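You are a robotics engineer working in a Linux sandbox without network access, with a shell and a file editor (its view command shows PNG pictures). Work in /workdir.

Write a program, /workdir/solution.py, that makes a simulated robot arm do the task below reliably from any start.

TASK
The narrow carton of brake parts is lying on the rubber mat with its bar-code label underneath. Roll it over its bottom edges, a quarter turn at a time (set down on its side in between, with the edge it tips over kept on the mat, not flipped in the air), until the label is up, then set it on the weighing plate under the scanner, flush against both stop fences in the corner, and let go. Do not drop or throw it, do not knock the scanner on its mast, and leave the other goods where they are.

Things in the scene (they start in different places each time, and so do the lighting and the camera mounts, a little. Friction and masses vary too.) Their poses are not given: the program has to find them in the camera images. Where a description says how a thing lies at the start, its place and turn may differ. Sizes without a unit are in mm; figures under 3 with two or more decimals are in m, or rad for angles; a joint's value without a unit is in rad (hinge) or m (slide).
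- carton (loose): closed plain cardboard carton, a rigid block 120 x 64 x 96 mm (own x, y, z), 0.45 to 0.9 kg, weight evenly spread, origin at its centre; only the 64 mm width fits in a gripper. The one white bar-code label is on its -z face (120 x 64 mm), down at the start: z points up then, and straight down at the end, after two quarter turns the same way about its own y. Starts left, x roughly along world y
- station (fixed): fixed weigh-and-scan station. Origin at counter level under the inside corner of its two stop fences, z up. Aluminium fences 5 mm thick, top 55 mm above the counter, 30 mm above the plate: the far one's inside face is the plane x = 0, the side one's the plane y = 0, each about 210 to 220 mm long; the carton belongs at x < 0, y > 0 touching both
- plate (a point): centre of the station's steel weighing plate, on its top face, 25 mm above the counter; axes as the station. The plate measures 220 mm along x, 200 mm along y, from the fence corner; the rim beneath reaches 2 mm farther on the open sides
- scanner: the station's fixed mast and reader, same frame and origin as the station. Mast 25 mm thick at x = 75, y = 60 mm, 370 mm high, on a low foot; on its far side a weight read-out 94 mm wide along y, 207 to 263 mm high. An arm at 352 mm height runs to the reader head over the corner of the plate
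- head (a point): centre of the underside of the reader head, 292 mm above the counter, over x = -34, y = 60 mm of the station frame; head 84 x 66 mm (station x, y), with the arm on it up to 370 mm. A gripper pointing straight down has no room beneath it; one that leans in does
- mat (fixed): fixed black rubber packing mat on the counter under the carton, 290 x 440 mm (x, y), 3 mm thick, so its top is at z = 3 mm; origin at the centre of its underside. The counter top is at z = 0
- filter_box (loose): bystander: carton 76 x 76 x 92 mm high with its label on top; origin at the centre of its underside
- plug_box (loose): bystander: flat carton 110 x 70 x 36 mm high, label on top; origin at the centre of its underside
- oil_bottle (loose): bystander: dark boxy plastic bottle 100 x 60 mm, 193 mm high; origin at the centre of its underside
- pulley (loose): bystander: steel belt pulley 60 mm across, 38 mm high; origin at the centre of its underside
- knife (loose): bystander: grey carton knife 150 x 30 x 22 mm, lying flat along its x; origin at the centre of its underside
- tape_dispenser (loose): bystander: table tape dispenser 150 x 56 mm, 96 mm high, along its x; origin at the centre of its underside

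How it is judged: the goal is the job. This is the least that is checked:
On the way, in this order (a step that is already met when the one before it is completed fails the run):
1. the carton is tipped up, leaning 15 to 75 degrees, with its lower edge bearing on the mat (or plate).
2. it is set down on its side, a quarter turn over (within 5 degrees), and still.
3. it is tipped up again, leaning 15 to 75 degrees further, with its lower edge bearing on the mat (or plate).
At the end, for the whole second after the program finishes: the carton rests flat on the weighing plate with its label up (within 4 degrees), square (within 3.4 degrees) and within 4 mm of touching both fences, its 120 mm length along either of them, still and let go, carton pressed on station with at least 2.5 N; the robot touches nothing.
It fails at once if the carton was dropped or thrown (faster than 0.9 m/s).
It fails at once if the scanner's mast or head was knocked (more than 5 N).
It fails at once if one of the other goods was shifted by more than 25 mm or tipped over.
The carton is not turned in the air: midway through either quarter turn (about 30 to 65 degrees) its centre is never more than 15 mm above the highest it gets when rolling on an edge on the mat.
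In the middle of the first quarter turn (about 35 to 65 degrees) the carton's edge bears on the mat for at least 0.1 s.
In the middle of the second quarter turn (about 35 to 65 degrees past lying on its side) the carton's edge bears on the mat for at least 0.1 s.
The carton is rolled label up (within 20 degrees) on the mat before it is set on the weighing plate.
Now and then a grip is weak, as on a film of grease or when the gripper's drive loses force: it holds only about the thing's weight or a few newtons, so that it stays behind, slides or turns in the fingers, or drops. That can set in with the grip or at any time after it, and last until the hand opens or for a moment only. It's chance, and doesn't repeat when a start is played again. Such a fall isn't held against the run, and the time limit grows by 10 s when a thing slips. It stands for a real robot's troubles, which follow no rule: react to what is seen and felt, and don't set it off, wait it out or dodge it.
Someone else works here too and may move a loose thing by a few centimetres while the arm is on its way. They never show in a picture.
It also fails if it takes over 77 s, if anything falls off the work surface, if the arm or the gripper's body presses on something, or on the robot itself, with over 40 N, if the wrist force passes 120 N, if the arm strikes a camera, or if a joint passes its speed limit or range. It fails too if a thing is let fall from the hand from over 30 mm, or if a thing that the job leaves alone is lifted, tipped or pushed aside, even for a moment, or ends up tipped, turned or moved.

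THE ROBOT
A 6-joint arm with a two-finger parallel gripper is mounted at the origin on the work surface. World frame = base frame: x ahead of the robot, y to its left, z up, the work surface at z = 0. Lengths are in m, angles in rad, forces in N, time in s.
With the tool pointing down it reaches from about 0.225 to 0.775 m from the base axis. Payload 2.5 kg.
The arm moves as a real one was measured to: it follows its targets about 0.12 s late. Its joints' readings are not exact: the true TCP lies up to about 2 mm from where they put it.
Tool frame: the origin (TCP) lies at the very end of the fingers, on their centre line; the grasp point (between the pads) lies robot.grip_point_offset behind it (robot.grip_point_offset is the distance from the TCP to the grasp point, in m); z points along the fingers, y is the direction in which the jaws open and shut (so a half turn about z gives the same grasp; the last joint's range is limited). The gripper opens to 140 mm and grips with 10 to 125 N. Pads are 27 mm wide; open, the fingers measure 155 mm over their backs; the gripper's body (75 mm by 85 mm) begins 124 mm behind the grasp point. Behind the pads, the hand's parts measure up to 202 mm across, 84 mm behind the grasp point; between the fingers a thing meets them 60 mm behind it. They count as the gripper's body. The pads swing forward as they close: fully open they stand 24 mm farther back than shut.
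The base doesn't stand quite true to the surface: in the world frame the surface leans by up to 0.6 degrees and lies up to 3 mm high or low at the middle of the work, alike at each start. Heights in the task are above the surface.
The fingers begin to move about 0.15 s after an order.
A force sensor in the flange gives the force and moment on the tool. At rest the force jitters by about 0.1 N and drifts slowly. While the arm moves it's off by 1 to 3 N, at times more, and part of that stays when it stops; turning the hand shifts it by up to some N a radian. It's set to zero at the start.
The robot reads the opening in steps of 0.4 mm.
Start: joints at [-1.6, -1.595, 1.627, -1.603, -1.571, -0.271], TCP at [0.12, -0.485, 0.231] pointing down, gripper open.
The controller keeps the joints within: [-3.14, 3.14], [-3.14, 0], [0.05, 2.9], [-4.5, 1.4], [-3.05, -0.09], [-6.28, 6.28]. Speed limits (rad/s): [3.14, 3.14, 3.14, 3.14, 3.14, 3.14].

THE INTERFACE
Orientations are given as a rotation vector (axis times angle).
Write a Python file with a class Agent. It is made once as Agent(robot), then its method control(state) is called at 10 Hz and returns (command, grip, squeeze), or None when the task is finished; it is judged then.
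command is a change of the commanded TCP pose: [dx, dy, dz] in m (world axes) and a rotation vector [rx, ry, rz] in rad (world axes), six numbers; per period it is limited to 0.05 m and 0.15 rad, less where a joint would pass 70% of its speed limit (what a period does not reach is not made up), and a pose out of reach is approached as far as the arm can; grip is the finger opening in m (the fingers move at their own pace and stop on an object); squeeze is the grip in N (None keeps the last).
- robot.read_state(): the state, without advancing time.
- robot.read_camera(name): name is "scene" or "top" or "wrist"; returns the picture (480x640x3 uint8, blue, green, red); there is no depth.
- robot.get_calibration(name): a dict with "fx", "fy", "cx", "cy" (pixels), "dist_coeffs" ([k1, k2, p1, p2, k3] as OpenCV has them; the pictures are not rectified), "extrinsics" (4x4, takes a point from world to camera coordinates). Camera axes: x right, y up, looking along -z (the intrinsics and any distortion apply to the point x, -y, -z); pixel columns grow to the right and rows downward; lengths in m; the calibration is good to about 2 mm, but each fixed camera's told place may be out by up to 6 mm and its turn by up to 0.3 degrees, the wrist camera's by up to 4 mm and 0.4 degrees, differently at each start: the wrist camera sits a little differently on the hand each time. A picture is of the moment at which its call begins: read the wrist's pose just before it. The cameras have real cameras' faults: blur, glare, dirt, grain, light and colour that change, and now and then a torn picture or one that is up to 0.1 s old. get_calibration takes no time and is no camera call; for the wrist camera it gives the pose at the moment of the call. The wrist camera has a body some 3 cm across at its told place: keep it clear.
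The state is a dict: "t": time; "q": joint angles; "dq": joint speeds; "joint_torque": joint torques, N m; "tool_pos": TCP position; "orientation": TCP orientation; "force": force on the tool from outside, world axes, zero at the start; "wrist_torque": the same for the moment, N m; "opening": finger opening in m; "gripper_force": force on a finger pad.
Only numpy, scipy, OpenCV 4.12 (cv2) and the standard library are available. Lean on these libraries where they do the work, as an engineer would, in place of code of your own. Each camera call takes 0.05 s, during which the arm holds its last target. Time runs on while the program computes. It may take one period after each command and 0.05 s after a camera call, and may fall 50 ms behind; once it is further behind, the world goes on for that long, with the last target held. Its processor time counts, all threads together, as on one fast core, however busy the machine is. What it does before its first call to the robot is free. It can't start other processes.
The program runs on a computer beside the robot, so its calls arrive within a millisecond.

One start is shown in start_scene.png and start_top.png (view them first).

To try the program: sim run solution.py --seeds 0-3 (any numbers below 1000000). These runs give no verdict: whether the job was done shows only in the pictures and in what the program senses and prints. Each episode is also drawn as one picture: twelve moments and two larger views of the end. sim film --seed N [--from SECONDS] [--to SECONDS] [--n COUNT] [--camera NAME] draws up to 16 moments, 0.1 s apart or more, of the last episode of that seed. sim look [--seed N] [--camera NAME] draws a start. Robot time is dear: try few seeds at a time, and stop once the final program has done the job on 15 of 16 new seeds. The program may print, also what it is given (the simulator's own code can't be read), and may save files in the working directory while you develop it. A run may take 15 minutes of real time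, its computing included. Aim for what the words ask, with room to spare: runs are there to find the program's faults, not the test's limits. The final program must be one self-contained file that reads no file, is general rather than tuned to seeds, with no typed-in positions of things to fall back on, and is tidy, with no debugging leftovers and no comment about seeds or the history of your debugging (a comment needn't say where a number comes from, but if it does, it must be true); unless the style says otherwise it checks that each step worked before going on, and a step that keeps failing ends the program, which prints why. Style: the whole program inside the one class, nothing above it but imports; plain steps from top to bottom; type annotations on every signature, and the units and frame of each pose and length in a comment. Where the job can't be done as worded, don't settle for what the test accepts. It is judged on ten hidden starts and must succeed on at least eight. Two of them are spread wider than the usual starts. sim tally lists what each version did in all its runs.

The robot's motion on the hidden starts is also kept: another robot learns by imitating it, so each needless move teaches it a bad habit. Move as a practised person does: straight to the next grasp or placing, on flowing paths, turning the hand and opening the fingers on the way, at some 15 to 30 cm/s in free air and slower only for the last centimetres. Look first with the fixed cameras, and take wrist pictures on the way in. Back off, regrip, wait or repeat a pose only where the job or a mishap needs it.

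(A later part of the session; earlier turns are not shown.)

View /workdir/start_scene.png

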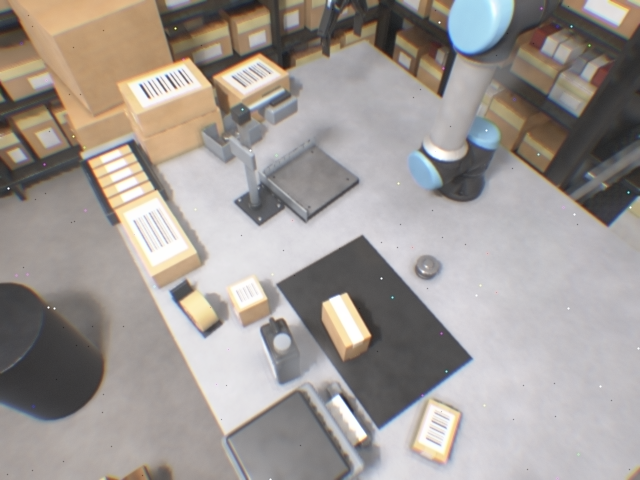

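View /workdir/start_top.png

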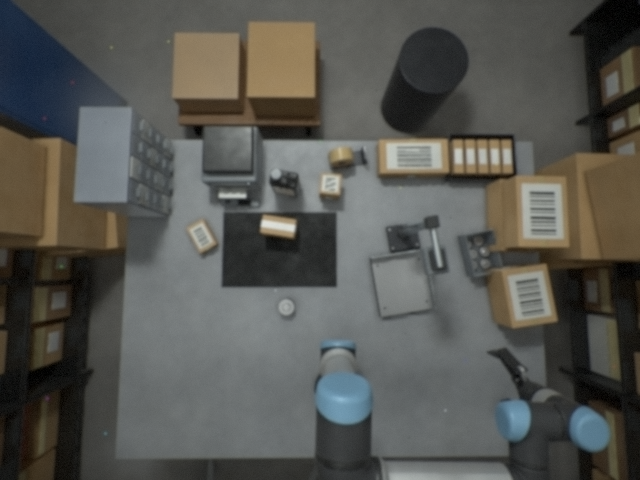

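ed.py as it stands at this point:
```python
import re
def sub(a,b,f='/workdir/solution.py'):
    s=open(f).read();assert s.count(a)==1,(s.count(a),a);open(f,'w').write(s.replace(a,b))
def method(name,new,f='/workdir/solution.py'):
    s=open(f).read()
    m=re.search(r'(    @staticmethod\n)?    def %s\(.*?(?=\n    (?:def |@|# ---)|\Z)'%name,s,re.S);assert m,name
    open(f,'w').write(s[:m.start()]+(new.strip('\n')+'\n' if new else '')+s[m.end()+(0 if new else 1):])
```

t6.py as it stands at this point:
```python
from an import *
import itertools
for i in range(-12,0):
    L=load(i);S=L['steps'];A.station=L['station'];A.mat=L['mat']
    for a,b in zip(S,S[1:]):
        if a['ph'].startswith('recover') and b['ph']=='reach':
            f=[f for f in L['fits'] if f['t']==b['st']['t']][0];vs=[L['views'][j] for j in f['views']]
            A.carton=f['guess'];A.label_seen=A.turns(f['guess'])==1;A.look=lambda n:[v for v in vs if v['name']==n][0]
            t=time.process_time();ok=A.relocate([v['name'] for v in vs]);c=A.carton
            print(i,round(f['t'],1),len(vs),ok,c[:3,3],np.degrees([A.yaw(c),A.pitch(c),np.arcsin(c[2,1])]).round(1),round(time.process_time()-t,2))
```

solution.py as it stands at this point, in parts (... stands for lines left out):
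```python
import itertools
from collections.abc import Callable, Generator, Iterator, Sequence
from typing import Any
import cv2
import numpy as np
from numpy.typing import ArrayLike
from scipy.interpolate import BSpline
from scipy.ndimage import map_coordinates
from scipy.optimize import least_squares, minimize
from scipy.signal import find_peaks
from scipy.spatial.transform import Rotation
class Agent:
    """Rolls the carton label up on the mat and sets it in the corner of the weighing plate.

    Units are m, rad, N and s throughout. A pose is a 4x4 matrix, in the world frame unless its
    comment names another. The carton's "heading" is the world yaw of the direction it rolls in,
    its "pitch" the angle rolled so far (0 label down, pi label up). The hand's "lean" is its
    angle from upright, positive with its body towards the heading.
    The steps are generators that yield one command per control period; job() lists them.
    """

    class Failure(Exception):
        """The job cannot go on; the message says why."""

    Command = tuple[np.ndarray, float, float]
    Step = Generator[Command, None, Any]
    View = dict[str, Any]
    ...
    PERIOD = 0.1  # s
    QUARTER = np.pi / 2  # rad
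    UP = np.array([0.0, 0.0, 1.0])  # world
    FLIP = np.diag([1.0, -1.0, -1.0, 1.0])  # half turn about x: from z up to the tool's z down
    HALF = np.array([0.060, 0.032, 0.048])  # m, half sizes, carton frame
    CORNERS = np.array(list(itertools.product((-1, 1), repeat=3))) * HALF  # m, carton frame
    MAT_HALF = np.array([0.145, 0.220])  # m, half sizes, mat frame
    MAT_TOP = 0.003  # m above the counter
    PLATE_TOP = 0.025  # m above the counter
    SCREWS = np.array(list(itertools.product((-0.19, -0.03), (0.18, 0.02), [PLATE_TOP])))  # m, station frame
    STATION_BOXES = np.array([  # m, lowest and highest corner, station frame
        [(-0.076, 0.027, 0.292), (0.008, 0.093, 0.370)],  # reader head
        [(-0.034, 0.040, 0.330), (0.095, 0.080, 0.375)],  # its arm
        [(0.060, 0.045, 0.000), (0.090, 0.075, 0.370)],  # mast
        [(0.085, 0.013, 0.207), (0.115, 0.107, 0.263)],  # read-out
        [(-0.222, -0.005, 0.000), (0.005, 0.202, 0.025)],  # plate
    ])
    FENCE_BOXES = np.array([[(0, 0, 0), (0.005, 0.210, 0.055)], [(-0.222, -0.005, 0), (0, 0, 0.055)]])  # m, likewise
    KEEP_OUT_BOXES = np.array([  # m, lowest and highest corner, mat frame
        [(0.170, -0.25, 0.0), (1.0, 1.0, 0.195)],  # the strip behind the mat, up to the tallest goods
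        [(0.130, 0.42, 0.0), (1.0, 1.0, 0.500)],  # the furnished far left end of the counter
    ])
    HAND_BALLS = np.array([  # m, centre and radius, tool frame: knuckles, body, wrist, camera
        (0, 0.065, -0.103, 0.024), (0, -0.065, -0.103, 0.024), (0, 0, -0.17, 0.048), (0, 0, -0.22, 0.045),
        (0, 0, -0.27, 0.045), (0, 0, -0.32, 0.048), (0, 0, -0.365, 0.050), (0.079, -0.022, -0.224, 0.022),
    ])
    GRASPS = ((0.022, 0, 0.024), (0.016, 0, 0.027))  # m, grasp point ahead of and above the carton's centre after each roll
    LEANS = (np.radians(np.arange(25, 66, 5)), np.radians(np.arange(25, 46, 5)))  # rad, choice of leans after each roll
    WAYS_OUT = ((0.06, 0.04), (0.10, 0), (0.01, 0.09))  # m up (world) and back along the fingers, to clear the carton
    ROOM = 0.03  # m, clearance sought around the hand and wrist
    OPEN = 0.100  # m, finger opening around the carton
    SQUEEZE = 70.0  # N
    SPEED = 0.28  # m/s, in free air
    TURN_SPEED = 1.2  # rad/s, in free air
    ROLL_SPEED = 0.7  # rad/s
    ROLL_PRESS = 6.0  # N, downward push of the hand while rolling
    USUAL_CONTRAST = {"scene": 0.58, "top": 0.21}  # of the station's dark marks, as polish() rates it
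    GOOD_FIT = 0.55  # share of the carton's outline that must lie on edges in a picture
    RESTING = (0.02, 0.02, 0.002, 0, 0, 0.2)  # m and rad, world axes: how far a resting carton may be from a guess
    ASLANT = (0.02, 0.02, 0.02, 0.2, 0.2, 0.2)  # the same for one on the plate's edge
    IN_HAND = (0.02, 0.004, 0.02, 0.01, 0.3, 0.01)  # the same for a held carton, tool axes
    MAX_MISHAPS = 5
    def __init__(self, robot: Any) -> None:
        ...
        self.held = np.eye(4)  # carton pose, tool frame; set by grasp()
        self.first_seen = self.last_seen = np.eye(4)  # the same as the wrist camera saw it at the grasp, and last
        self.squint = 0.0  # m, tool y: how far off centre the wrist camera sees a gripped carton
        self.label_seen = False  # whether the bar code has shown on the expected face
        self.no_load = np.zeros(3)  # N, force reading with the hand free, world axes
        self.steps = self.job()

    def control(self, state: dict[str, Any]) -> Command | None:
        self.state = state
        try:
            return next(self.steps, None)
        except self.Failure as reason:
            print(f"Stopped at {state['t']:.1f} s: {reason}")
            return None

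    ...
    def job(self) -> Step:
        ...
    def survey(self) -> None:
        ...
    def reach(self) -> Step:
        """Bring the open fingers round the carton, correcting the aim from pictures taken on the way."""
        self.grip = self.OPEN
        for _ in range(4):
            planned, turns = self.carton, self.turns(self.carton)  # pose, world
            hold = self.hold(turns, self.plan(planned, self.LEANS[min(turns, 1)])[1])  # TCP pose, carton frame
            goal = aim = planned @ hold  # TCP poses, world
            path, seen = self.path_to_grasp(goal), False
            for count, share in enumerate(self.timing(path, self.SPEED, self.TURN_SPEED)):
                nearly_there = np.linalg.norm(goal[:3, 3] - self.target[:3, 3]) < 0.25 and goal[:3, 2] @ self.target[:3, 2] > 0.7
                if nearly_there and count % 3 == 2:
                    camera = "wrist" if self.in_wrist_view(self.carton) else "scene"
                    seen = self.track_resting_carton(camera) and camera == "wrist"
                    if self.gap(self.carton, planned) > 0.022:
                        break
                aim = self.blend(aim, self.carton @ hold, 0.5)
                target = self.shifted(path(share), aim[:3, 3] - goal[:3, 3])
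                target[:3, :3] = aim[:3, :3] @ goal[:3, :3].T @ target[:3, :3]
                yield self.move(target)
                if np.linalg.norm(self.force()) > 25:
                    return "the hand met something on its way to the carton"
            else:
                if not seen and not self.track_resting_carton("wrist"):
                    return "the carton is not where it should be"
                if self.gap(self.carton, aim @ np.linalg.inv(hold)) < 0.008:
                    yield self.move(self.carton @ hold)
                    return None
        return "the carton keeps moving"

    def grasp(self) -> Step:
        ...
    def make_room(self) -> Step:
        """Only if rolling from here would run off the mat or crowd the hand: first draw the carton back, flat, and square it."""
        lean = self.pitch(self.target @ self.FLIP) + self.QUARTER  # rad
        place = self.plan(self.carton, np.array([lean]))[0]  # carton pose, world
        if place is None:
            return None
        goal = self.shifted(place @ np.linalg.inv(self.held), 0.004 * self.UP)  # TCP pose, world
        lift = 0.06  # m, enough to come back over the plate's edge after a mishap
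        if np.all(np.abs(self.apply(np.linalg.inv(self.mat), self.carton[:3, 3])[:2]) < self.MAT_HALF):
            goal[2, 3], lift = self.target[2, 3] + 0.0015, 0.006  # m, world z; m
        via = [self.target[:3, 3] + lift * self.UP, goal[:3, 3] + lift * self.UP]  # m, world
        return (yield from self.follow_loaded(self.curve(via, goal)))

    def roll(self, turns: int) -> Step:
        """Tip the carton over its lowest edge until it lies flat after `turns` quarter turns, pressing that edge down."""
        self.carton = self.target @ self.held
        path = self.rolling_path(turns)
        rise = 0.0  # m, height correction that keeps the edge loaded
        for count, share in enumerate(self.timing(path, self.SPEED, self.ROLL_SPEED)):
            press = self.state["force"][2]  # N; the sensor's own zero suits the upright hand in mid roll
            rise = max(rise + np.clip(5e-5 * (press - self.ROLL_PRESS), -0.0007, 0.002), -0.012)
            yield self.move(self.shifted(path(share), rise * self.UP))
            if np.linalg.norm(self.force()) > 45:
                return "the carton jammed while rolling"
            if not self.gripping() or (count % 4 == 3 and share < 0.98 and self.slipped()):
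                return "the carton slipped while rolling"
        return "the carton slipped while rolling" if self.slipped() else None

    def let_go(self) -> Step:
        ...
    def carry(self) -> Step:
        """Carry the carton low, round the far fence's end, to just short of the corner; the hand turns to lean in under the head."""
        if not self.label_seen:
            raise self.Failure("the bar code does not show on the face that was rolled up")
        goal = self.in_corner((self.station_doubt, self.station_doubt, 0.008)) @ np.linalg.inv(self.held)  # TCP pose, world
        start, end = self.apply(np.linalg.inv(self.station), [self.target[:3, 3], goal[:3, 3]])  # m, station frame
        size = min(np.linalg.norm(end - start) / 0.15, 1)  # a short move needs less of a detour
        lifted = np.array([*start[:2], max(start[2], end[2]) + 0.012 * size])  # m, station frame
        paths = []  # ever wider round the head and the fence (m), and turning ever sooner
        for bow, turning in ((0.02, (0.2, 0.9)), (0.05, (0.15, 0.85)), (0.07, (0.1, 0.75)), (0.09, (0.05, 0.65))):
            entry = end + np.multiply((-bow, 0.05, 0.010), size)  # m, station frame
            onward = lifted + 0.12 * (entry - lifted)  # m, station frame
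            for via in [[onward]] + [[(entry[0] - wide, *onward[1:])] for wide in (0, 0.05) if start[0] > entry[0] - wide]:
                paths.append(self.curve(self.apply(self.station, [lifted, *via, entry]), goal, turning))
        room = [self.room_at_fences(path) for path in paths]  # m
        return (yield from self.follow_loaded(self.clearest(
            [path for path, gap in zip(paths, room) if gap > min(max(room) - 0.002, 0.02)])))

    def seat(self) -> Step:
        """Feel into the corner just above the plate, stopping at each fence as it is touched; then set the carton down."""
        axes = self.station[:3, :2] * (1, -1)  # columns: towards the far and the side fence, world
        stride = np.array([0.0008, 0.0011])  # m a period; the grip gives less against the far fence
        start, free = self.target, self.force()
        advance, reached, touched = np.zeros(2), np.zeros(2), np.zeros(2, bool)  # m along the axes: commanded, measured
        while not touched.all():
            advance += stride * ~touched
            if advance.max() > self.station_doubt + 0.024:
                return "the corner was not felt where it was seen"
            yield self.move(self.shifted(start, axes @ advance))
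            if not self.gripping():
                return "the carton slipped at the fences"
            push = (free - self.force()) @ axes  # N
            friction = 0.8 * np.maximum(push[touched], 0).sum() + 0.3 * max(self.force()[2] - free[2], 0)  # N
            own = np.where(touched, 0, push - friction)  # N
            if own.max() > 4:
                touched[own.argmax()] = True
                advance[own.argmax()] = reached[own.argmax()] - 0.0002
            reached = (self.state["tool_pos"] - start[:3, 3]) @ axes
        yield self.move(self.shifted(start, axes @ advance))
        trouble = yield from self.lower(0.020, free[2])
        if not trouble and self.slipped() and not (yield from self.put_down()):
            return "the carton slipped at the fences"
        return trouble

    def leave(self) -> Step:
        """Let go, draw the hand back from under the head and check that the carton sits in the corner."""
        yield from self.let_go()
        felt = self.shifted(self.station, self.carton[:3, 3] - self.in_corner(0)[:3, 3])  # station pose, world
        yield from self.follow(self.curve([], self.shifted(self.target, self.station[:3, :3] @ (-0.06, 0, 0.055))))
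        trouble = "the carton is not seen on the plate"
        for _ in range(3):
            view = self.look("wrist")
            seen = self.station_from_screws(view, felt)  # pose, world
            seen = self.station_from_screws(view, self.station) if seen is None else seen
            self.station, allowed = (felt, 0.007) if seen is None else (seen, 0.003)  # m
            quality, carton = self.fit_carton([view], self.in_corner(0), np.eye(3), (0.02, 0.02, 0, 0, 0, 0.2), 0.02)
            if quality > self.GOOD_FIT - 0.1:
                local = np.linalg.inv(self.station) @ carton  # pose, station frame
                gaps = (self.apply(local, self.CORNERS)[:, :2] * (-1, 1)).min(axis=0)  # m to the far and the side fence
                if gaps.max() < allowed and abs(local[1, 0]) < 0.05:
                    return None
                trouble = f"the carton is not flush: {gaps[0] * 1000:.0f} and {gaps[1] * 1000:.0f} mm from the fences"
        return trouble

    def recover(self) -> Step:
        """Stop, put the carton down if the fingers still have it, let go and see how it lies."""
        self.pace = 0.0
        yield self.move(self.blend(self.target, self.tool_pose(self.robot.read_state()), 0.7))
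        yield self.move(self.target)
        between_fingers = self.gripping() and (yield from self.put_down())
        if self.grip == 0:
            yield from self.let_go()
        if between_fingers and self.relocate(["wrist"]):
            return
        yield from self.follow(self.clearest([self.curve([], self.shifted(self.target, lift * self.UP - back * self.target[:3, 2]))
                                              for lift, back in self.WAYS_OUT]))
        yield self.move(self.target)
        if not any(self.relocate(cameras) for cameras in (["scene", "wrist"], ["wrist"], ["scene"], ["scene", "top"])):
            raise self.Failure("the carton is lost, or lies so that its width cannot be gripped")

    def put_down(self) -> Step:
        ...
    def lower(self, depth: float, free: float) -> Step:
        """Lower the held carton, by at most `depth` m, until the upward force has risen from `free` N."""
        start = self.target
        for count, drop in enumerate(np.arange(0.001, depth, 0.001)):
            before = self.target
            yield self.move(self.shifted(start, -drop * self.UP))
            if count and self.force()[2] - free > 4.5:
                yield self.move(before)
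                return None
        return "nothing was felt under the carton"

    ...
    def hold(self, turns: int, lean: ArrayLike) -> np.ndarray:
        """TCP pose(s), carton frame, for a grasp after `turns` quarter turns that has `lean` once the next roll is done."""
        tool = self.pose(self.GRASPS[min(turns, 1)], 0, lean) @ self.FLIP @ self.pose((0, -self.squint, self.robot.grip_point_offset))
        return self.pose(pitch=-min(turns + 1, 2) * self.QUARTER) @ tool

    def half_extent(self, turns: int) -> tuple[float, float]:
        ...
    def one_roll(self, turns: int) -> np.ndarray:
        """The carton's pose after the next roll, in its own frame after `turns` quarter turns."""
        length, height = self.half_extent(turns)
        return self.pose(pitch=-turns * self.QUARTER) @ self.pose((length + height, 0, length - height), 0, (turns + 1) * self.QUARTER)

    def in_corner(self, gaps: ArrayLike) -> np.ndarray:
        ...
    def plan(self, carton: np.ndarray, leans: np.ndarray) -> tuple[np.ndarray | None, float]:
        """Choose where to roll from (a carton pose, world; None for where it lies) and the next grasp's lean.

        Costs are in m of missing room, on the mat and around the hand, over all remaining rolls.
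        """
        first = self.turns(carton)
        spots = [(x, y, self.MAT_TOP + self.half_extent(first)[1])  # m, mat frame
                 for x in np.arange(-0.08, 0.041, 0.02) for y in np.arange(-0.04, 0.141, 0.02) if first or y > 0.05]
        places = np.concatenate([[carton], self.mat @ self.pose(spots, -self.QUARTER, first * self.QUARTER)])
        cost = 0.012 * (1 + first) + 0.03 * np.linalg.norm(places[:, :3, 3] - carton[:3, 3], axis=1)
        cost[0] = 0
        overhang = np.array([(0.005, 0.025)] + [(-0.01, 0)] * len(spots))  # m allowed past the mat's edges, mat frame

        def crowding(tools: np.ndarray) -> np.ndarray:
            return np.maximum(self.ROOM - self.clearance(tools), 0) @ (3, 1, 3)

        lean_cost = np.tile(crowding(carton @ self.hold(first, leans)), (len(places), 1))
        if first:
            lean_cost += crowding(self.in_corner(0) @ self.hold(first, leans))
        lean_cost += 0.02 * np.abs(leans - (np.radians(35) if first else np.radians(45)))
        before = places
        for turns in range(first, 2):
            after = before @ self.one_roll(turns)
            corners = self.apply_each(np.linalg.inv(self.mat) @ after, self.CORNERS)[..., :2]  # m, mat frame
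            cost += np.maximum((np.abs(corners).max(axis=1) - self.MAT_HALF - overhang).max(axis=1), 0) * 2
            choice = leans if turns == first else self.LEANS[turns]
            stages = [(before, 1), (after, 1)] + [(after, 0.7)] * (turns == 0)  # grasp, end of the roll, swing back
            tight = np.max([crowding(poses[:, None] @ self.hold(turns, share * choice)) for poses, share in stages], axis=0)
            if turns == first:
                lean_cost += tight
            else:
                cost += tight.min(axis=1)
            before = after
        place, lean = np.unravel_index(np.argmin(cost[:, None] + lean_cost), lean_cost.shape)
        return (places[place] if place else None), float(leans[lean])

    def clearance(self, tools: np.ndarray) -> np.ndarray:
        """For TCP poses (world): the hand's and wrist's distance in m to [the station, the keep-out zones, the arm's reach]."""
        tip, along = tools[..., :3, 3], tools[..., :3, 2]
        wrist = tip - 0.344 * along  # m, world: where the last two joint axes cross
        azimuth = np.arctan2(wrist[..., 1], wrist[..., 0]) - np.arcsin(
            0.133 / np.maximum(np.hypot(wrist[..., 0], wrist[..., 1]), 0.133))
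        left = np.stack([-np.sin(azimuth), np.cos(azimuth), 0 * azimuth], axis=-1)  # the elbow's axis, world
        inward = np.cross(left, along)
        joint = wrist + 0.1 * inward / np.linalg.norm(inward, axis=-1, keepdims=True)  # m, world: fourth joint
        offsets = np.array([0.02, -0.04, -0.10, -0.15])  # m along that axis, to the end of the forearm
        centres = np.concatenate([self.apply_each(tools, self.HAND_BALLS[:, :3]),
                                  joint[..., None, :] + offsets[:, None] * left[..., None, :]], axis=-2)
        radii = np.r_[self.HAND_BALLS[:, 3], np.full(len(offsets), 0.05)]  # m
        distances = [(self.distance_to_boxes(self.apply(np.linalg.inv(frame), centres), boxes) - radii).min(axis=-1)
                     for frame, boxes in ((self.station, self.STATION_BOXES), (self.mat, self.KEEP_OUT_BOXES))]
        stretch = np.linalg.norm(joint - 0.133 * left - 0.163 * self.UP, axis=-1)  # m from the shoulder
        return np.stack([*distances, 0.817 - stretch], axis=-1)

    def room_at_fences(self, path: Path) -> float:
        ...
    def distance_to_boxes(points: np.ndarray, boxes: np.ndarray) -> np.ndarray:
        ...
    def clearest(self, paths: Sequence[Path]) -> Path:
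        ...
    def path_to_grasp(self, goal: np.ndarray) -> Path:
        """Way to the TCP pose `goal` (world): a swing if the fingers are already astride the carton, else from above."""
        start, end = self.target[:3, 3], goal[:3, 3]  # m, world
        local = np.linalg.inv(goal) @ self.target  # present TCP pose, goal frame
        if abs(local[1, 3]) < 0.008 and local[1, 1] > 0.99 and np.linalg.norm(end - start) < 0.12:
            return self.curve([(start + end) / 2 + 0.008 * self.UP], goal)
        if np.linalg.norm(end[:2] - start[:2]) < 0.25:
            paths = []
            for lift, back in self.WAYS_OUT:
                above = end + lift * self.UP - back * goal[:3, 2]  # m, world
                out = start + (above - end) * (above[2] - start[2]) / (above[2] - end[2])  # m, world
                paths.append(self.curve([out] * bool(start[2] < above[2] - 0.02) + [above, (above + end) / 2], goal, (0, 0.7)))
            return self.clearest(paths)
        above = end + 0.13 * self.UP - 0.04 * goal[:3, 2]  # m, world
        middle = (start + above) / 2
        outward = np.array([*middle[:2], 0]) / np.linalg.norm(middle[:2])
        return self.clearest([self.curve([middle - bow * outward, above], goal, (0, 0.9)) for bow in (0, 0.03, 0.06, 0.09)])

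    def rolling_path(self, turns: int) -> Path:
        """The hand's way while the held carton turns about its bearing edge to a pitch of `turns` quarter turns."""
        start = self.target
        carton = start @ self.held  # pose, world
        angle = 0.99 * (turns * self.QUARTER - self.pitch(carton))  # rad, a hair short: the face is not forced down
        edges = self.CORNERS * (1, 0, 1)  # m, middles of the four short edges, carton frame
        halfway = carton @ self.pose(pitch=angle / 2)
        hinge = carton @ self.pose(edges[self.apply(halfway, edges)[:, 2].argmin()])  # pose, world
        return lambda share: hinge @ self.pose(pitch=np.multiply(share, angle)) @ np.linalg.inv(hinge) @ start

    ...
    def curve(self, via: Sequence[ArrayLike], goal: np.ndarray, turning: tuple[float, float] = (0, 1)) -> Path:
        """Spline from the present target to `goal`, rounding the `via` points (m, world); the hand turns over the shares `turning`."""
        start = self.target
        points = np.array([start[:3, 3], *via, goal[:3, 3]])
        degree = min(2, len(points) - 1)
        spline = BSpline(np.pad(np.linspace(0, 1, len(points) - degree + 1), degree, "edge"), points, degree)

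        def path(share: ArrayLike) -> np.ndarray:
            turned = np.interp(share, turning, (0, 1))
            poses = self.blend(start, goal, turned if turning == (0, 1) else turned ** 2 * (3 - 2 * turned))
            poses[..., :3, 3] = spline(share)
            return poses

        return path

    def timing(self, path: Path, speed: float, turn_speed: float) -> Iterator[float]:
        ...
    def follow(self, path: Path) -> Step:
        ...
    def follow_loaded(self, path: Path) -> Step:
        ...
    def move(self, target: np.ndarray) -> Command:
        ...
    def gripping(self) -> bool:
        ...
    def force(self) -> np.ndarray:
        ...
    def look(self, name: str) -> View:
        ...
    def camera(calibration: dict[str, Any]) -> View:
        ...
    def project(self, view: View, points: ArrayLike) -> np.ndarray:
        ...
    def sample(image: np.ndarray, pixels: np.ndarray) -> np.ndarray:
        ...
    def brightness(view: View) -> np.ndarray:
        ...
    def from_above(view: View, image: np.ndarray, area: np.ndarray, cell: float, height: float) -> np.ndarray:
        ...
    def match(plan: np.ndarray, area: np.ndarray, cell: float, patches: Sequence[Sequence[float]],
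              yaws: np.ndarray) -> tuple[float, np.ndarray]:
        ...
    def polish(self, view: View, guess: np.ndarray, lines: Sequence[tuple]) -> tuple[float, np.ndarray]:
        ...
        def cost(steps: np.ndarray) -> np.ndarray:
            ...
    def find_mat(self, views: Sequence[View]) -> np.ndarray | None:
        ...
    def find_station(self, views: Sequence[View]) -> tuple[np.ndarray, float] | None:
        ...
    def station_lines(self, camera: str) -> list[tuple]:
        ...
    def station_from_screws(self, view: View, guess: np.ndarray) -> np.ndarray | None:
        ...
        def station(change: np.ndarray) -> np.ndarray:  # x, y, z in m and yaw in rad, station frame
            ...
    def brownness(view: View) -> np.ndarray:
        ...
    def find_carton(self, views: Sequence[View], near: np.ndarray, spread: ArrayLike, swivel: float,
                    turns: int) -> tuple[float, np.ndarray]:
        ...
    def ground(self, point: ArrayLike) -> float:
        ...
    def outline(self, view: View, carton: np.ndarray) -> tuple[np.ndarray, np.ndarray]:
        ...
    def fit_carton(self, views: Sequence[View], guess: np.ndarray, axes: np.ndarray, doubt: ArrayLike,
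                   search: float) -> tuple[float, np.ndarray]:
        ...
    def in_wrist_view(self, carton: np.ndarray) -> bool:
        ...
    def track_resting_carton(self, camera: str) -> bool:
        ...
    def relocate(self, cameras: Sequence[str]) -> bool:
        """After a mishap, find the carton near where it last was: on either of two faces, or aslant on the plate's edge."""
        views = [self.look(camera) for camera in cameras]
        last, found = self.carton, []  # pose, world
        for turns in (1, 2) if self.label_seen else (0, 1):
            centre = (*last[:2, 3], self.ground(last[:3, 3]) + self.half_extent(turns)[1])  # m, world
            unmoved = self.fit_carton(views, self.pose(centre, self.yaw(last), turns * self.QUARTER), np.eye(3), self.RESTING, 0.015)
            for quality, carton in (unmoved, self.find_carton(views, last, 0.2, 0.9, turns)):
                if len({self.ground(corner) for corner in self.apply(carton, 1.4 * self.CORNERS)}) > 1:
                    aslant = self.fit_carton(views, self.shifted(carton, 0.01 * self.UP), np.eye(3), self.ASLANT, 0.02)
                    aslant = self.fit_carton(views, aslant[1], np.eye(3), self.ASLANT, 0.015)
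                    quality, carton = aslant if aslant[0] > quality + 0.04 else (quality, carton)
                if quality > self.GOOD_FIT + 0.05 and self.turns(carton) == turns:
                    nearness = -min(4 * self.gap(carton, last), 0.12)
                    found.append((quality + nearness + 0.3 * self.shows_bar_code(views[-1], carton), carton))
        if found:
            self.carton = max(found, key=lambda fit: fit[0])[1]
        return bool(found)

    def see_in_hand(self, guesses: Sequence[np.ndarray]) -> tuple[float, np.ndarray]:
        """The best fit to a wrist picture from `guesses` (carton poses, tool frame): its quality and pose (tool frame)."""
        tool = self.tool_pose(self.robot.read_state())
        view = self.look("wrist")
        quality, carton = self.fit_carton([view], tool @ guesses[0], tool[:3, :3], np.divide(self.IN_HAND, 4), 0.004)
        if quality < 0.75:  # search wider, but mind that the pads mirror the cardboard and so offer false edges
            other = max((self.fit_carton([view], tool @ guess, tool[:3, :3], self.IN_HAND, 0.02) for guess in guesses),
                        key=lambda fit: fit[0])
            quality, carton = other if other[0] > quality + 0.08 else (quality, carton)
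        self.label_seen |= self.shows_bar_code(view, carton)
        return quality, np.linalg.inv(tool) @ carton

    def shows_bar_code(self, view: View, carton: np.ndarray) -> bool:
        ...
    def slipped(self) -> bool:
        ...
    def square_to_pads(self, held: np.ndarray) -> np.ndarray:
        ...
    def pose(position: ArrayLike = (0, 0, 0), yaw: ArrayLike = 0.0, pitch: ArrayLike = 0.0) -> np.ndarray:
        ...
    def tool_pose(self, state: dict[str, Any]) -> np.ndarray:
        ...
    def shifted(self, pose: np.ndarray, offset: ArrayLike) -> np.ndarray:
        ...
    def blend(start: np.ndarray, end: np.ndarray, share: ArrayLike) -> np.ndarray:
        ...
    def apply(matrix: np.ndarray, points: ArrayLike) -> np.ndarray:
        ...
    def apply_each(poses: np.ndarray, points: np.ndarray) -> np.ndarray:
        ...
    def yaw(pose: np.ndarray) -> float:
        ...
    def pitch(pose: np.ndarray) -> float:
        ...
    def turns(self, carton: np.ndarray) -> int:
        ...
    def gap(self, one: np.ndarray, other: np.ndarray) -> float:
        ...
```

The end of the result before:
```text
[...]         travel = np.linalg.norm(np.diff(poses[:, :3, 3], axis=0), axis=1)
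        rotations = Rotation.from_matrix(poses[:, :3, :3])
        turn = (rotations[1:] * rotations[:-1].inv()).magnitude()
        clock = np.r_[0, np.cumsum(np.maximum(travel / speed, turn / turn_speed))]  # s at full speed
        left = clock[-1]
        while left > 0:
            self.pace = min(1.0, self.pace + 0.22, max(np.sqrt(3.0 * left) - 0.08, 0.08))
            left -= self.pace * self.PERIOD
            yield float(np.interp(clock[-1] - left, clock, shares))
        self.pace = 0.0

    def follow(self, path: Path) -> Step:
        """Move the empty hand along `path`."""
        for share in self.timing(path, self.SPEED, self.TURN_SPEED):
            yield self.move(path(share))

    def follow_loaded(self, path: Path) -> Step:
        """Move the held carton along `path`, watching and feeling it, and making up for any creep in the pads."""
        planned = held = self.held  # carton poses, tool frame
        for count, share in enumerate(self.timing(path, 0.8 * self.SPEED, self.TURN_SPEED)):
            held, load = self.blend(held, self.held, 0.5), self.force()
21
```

```bash
cd /workdir; python3 - <<'E'
from ed import *
sub("""            unmoved = self.fit_carton(views, self.pose(centre, self.yaw(last), turns * self.QUARTER), np.eye(3), self.RESTING, 0.015)
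""","""            guess = self.pose(centre, self.yaw(last), turns * self.QUARTER)  # pose, world
            unmoved = self.fit_carton(views, guess, np.eye(3), (0.01, 0.01, 0.002, 0, 0, 0.01), 0.012)
""")
sub("""            rise = max(rise + np.clip(5e-5 * (press - self.ROLL_PRESS), -0.0007, 0.002), -0.012)
""","""            rise += np.clip(5e-5 * (press - self.ROLL_PRESS), -0.0007, 0.002)
            if rise < -0.014:
                return "the carton's edge does not bear on the mat"
""")
sub("""        if between_fingers and self.relocate(["wrist"]):
            return
        yield from self.follow(self.clearest([self.curve([], self.shifted(self.target, lift * self.UP - back * self.target[:3, 2]))
                                              for lift, back in self.WAYS_OUT]))
""","""        standing_back = np.linalg.norm(self.target[:3, 3] - self.carton[:3, 3]) > 0.08  # m
        if (between_fingers or standing_back) and self.relocate(["wrist"]):
            return
        offsets = [lift * self.UP - back * self.target[:3, 2] for lift, back in self.WAYS_OUT]  # m, world
        yield from self.follow(self.clearest([self.curve([], self.shifted(self.target, offset)) for offset in offsets]))
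""")
sub("""                if gaps.max() < allowed and abs(local[1, 0]) < 0.05:
""","""                if gaps.max() < allowed and abs(local[1, 0]) < 0.05:
                    print(f"Seated {gaps[0] * 1000:.1f} and {gaps[1] * 1000:.1f} mm from the fences "
                          f"as {'felt' if seen is None else 'seen'}, {np.degrees(abs(local[1, 0])):.1f} degrees off square.")
""")
sub("""    The steps are generators that yield one command per control period; job() lists them.
""","""    The steps are generators that yield one command per control period; job() lists them.
    A step returns None if it worked, or else words that say what went wrong.
""")
sub("""Command | None:
        self.state""",'''Command | None:
        """The next command: pose change (m and rad, world axes), opening (m) and squeeze (N)."""
        self.state''')
sub("""                nearly_there = np.linalg.norm(goal[:3, 3] - self.target[:3, 3]) < 0.25 and goal[:3, 2] @ self.target[:3, 2] > 0.7
                if nearly_there and count % 3 == 2:""","""                distance = np.linalg.norm(goal[:3, 3] - self.target[:3, 3])  # m
                if distance < 0.25 and goal[:3, 2] @ self.target[:3, 2] > 0.7 and count % 3 == 2:""")
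sub("aim[:3, 3] - goal[:3, 3])\n","aim[:3, 3] - goal[:3, 3])  # TCP pose, world\n")
sub("Only if rolling from here would run off the mat or crowd the hand: first draw the carton back, flat, and square it.","Only if rolling from here would run off the mat or crowd the hand: draw the carton back and square it.")
sub("Carry the carton low, round the far fence's end, to just short of the corner; the hand turns to lean in under the head.","Carry the carton low to just short of the corner, turning the hand to lean in under the reader head.")
sub("""        goal = self.in_corner((self.station_doubt, self.station_doubt, 0.008)) @""","""        gaps = (self.station_doubt, self.station_doubt, 0.008)  # m, station axes
        goal = self.in_corner(gaps) @""")
sub("""        tool = self.pose(self.GRASPS[min(turns, 1)], 0, lean) @ self.FLIP @ self.pose((0, -self.squint, self.robot.grip_point_offset))
        return self.pose(pitch=-min(turns + 1, 2) * self.QUARTER) @ tool
""","""        rolled = self.pose(pitch=-min(turns + 1, 2) * self.QUARTER)  # level axes after that roll, carton frame
        pads = rolled @ self.pose(self.GRASPS[min(turns, 1)], 0, lean) @ self.FLIP  # pose, carton frame
        return pads @ self.pose((0, -self.squint, self.robot.grip_point_offset))
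""")
sub("""        length, height = self.half_extent(turns)
        return self.pose(pitch=-turns * self.QUARTER) @ self.pose((length + height, 0, length - height), 0,""","""        length, height = self.half_extent(turns)
        travel = (length + height, 0, length - height)  # m, of the centre: along the heading, sideways, up
        return self.pose(pitch=-turns * self.QUARTER) @ self.pose(travel, 0,""")
sub("the hand's and wrist's distance in m to [the station, the keep-out zones, the arm's reach].","hand and wrist's room in m to [the station, the keep-out zones, full stretch].")
sub("Spline from the present target to `goal`, rounding the `via` points (m, world); the hand turns over the shares `turning`.","Spline to the TCP pose `goal` that rounds the `via` points (m, world), turning over the shares `turning`.")
sub("""                paths.append(self.curve([out] * bool(start[2] < above[2] - 0.02) + [above, (above + end) / 2], goal, (0, 0.7)))
""","""                first = [out] if start[2] < above[2] - 0.02 else []
                paths.append(self.curve([*first, above, (above + end) / 2], goal, (0, 0.7)))
""")
sub("middle = (start + above) / 2\n","middle = (start + above) / 2  # m, world\n")
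sub("start, free = self.target, self.force()\n","start, free = self.target, self.force()  # TCP pose, world; N, world axes\n")
sub("before = places\n","before = places  # carton poses, world\n")
sub("tools[..., :3, 3], tools[..., :3, 2]\n","tools[..., :3, 3], tools[..., :3, 2]  # m and direction, world\n")
sub("*via, goal[:3, 3]])\n","*via, goal[:3, 3]])  # m, world\n")
s=open('solution.py').read().replace("        start = self.target\n","        start = self.target  # TCP pose, world\n").replace("self.tool_pose(self.robot.read_state())\n","self.tool_pose(self.robot.read_state())  # TCP pose, world\n").replace("self.pose(pitch=angle / 2)\n","self.pose(pitch=angle / 2)  # pose, world\n");open('solution.py','w').write(s)
sub("A.carton=f['guess'];","r=[s for s in S if s['ph']=='recover/let_go' and s['st']['t']<f['t']][-1];r=r['target']@r['held'];A.carton=A.pose(r[:3,3],A.yaw(r),A.turns(r)*np.pi/2);",'t6.py')
E
awk 'length>125{print NR": "$0}' solution.py; python3 t6.py; sed -i 's/range(250)/range(40)/' mc.py; python3 mc.py
```

```text
384:         """Carton pose, world: label up along the side fence, with `gaps` (m) to the far fence, the side fence and the plate."""
601:         """Score and (x, y, yaw), world, of the best match in `plan` of rectangles (x0, x1, y0, y1 in m, own frame; value)."""
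619:         """Contrast and (x, y, yaw), world, where dark `lines` (start, end, samples, step to the light side; m, own frame) fit best."""
648:         """The station's pose (world) and how far out it may be (m), from the plate's dark rim, its four screws and the mast's dark foot."""
674:         """The station's pose `guess` (world) refined from the screws beside the seated carton in a wrist picture; None if unclear."""
690:         fit = least_squares(lambda change: (self.project(view, self.apply(station(change), screws)) - pixels).ravel(), np.zeros(4))
720:         guesses = [self.pose((x, y, self.ground((x, y, 0)) + z), heading, turns * self.QUARTER) for heading in (yaw, self.yaw(near))]
721:         return max((self.fit_carton(views, guess, np.eye(3), self.RESTING, 0.025) for guess in guesses), key=lambda fit: fit[0])
729:         """Points (m, world) on the outline of the carton (pose, world) within the picture, and outward normals there (pixels)."""
765:                 drop = self.sample(image, across - 1.5 * normals[:, None]) - self.sample(image, across + 1.5 * normals[:, None])
771:                 row[:, :6] = np.sum((self.project(view, points + 1e-4 * motions) - pixels) * normals, axis=-1).T / (1e-4 * zoom)
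-11 14.3 1 True [0.552 0.217 0.063] [-89.8  90.    0. ] 0.09
-10 9.9 1 True [0.534 0.312 0.052] [-90.   0.   0.] 0.12
-10 24.0 2 True [ 0.462 -0.033  0.05 ] [-170.5  180.    -0. ] 0.4
-9 21.6 1 True [ 0.484 -0.279  0.07 ] [-179.1  180.     0. ] 0.17
-9 26.9 1 True [ 0.483 -0.279  0.07 ] [-179.3  180.     0. ] 0.14
-8 11.0 1 True [0.499 0.184 0.065] [-89.9  90.   -0. ] 0.13
-7 18.5 2 True [ 0.498 -0.234  0.072] [177.6 180.    0. ] 0.51
-6 19.0 2 True [ 0.415 -0.145  0.072] [-157.2  180.     0. ] 0.5
-5 17.9 1 True [ 0.459 -0.02   0.071] [-160.5  173.9   -1.5] 0.26
-5 26.3 1 False [0.455 0.319 0.046] [-90.  90.   0.] 0.12
-4 18.5 2 False [ 0.49  -0.017  0.088] [-143.5  180.     0. ] 0.37
-3 18.3 2 True [ 0.561 -0.041  0.052] [-154.1  181.4   -2.4] 0.46
-2 23.2 1 True [ 0.562 -0.264  0.076] [-171.  180.    0.] 0.11
-1 18.9 1 True [ 0.452 -0.004  0.063] [-151.7  167.4    3. ] 0.23
[-0.001 -0.     0.244]
[ 0.64  -0.348  0.03 ] [0.406 0.313 0.053] [0.058 0.173 0.172] ['carry', 'carry', 'reach'] v0.52 reach lim0.56 low0.000 Done
[ 0.526 -0.272 -0.118] [ 0.5    0.146 -0.136] [0.031 0.085 0.15 ] ['carry', 'reach', 'make_room'] v0.44 reach lim0.46 low0.000 Done
[ 0.497 -0.378  0.15 ] [0.462 0.241 0.673] [0.058 0.141 0.19 ] ['carry', 'roll', 'make_room'] v0.48 reach lim0.47 low0.000 Done
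[ 0.671 -0.285  0.025] [0.461 0.153 0.658] [0.058 0.139 0.19 ] ['carry', 'carry', 'make_room'] v0.54 make_room lim0.60 low0.000 Done
[ 0.569 -0.407  0.074] [0.571 0.276 0.584] [0.058 0.041 0.127] ['carry', 'reach', 'make_room'] v0.46 make_room lim0.51 low0.000 Done
[ 0.459 -0.324 -0.024] [0.414 0.283 0.494] [0.031 0.058 0.259] ['carry', 'roll', 'reach'] v0.56 reach lim0.41 low0.000 Done
[ 0.586 -0.378  0.204] [0.512 0.248 0.354] [0.058 0.081 0.153] ['carry', 'make_room', 'make_room'] v0.41 reach lim0.55 low0.000 Done
[ 0.484 -0.266  0.11 ] [0.573 0.162 0.423] [0.031 0.061 0.175] ['carry', 'make_room', 'make_room'] v0.41 reach lim0.43 low0.000 Done
[ 0.494 -0.414  0.213] [ 0.589  0.347 -0.039] [0.058 0.003 0.041] ['carry', 'reach', 'reach'] v0.39 reach lim0.47 low0.000 Done
[ 0.513 -0.429  0.087] [ 0.558  0.336 -0.305] [0.058 0.022 0.075] ['carry', 'reach', 'reach'] v0.41 reach lim0.38 low0.000 Done
[ 0.5   -0.302  0.183] [ 0.612  0.151 -0.025] [ 0.031 -0.018  0.142] ['carry', 'reach', 'reach'] v0.39 reach lim0.49 low0.000 Done
[ 0.656 -0.345  0.054] [0.405 0.292 0.587] [0.031 0.04  0.25 ] ['carry', 'roll', 'carry'] v0.56 reach lim0.38 low0.000 Done
[ 0.64  -0.253  0.096] [ 0.454  0.317 -0.404] [0.058 0.055 0.074] ['carry', 'reach', 'reach'] v0.49 reach lim0.47 low0.000 Done
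[ 0.641 -0.417  0.195] [ 0.436  0.211 -0.257] [0.058 0.14  0.177] ['carry', 'reach', 'reach'] v0.50 reach lim0.61 low0.000 Done
[ 0.609 -0.394 -0.062] [ 0.401  0.181 -0.11 ] [0.058 0.16  0.201] ['carry', 'carry', 'make_room'] v0.54 reach lim0.57 low0.000 Done
[ 0.474 -0.303 -0.072] [ 0.56   0.287 -0.096] [0.031 0.029 0.075] ['carry', 'reach', 'reach'] v0.39 reach lim0.40 low0.000 Done
[ 0.649 -0.304  0.186] [ 0.475  0.257 -0.425] [0.058 0.088 0.097] ['carry', 'reach', 'reach'] v0.48 reach lim0.57 low0.000 Done
[ 0.679 -0.381 -0.146] [0.416 0.18  0.368] [0.058 0.158 0.202] ['carry', 'carry', 'make_room'] v0.52 reach lim0.59 low0.000 Done
[ 0.611 -0.404 -0.074] [ 0.493  0.29  -0.062] [0.058 0.098 0.121] ['carry', 'reach', 'reach'] v0.44 reach lim0.59 low0.000 Done
[ 0.585 -0.262  0.136] [ 0.48   0.231 -0.185] [0.031 0.101 0.147] ['carry', 'reach', 'reach'] v0.46 reach lim0.57 low0.000 Done
[ 0.475 -0.389 -0.13 ] [0.469 0.195 0.107] [0.058 0.121 0.178] ['carry', 'roll', 'make_room'] v0.45 reach lim0.38 low0.000 Done
[ 0.673 -0.275  0.175] [0.567 0.271 0.585] [0.031 0.041 0.127] ['carry', 'reach', 'make_room'] v0.46 make_room lim0.59 low0.000 Done
[ 0.609 -0.33  -0.254] [ 0.507  0.167 -0.514] [0.044 0.051 0.113] ['carry', 'reach', 'reach'] v0.46 reach lim0.62 low0.000 Done
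[ 0.566 -0.273 -0.123] [ 0.569  0.252 -0.491] [0.029 0.006 0.102] ['reach', 'reach', 'reach'] v0.38 reach lim0.46 low0.000 Done
[ 0.672 -0.35  -0.123] [0.586 0.144 0.327] [0.057 0.036 0.127] ['carry', 'make_room', 'make_room'] v0.38 reach lim0.68 low0.000 Done
[ 0.493 -0.352 -0.161] [0.585 0.215 0.665] [0.036 0.068 0.153] ['roll', 'make_room', 'make_room'] v0.59 make_room lim0.40 low0.000 Done
[ 0.594 -0.291  0.013] [0.468 0.217 0.617] [0.031 0.121 0.178] ['carry', 'reach', 'make_room'] v0.52 make_room lim0.59 low0.000 Done
[ 0.496 -0.232  0.155] [ 0.479  0.283 -0.167] [0.031 0.094 0.115] ['carry', 'reach', 'reach'] v0.46 reach lim0.42 low0.000 Done
[ 0.538 -0.329 -0.29 ] [ 0.509  0.372 -0.3  ] [0.058 0.032 0.052] ['carry', 'reach', 'reach'] v0.42 reach lim0.35 low0.000 Done
[ 0.622 -0.341 -0.174] [ 0.599  0.115 -0.275] [ 0.044 -0.024  0.112] ['carry', 'reach', 'reach'] v0.38 reach lim0.61 low0.000 Done
[ 0.68  -0.378  0.209] [0.533 0.328 0.182] [0.058 0.061 0.095] ['carry', 'roll', 'make_room'] v0.40 reach lim0.61 low0.000 Done
[ 0.533 -0.278 -0.284] [ 0.498  0.21  -0.032] [0.031 0.095 0.15 ] ['carry', 'reach', 'make_room'] v0.43 reach lim0.50 low0.000 Done
[ 0.479 -0.385  0.037] [0.485 0.324 0.147] [0.058 0.071 0.142] ['carry', 'roll', 'reach'] v0.44 reach lim0.40 low0.000 Done
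[ 0.648 -0.284  0.061] [ 0.463  0.321 -0.348] [0.058 0.054 0.072] ['carry', 'reach', 'reach'] v0.48 reach lim0.55 low0.000 Done
[ 0.467 -0.237  0.024] [0.57  0.253 0.156] [0.031 0.04  0.151] ['carry', 'reach', 'reach'] v0.46 reach lim0.38 low0.000 Done
[ 0.458 -0.393  0.105] [0.526 0.153 0.633] [0.044 0.061 0.14 ] ['carry', 'make_room', 'make_room'] v0.54 make_room lim0.47 low0.000 Done
[ 0.486 -0.328 -0.214] [ 0.558  0.185 -0.512] [0.039 0.017 0.139] ['carry', 'reach', 'reach'] v0.42 reach lim0.28 low0.000 Done
[ 0.461 -0.395 -0.185] [0.518 0.232 0.64 ] [0.044 0.081 0.153] ['carry', 'reach', 'make_room'] v0.53 make_room lim0.40 low0.000 Done
[ 0.669 -0.271  0.103] [ 0.586  0.363 -0.668] [ 0.058 -0.014  0.019] ['carry', 'reach', 'reach'] v0.43 reach lim0.38 low0.000 Done
39 [[ 0.029 -0.024  0.019  0.382  0.281  0.   ]
 [ 0.031  0.005  0.074  0.391  0.382  0.   ]
 [ 0.057  0.061  0.142  0.456  0.474  0.   ]
 [ 0.058  0.173  0.259  0.589  0.678  0.   ]]
```

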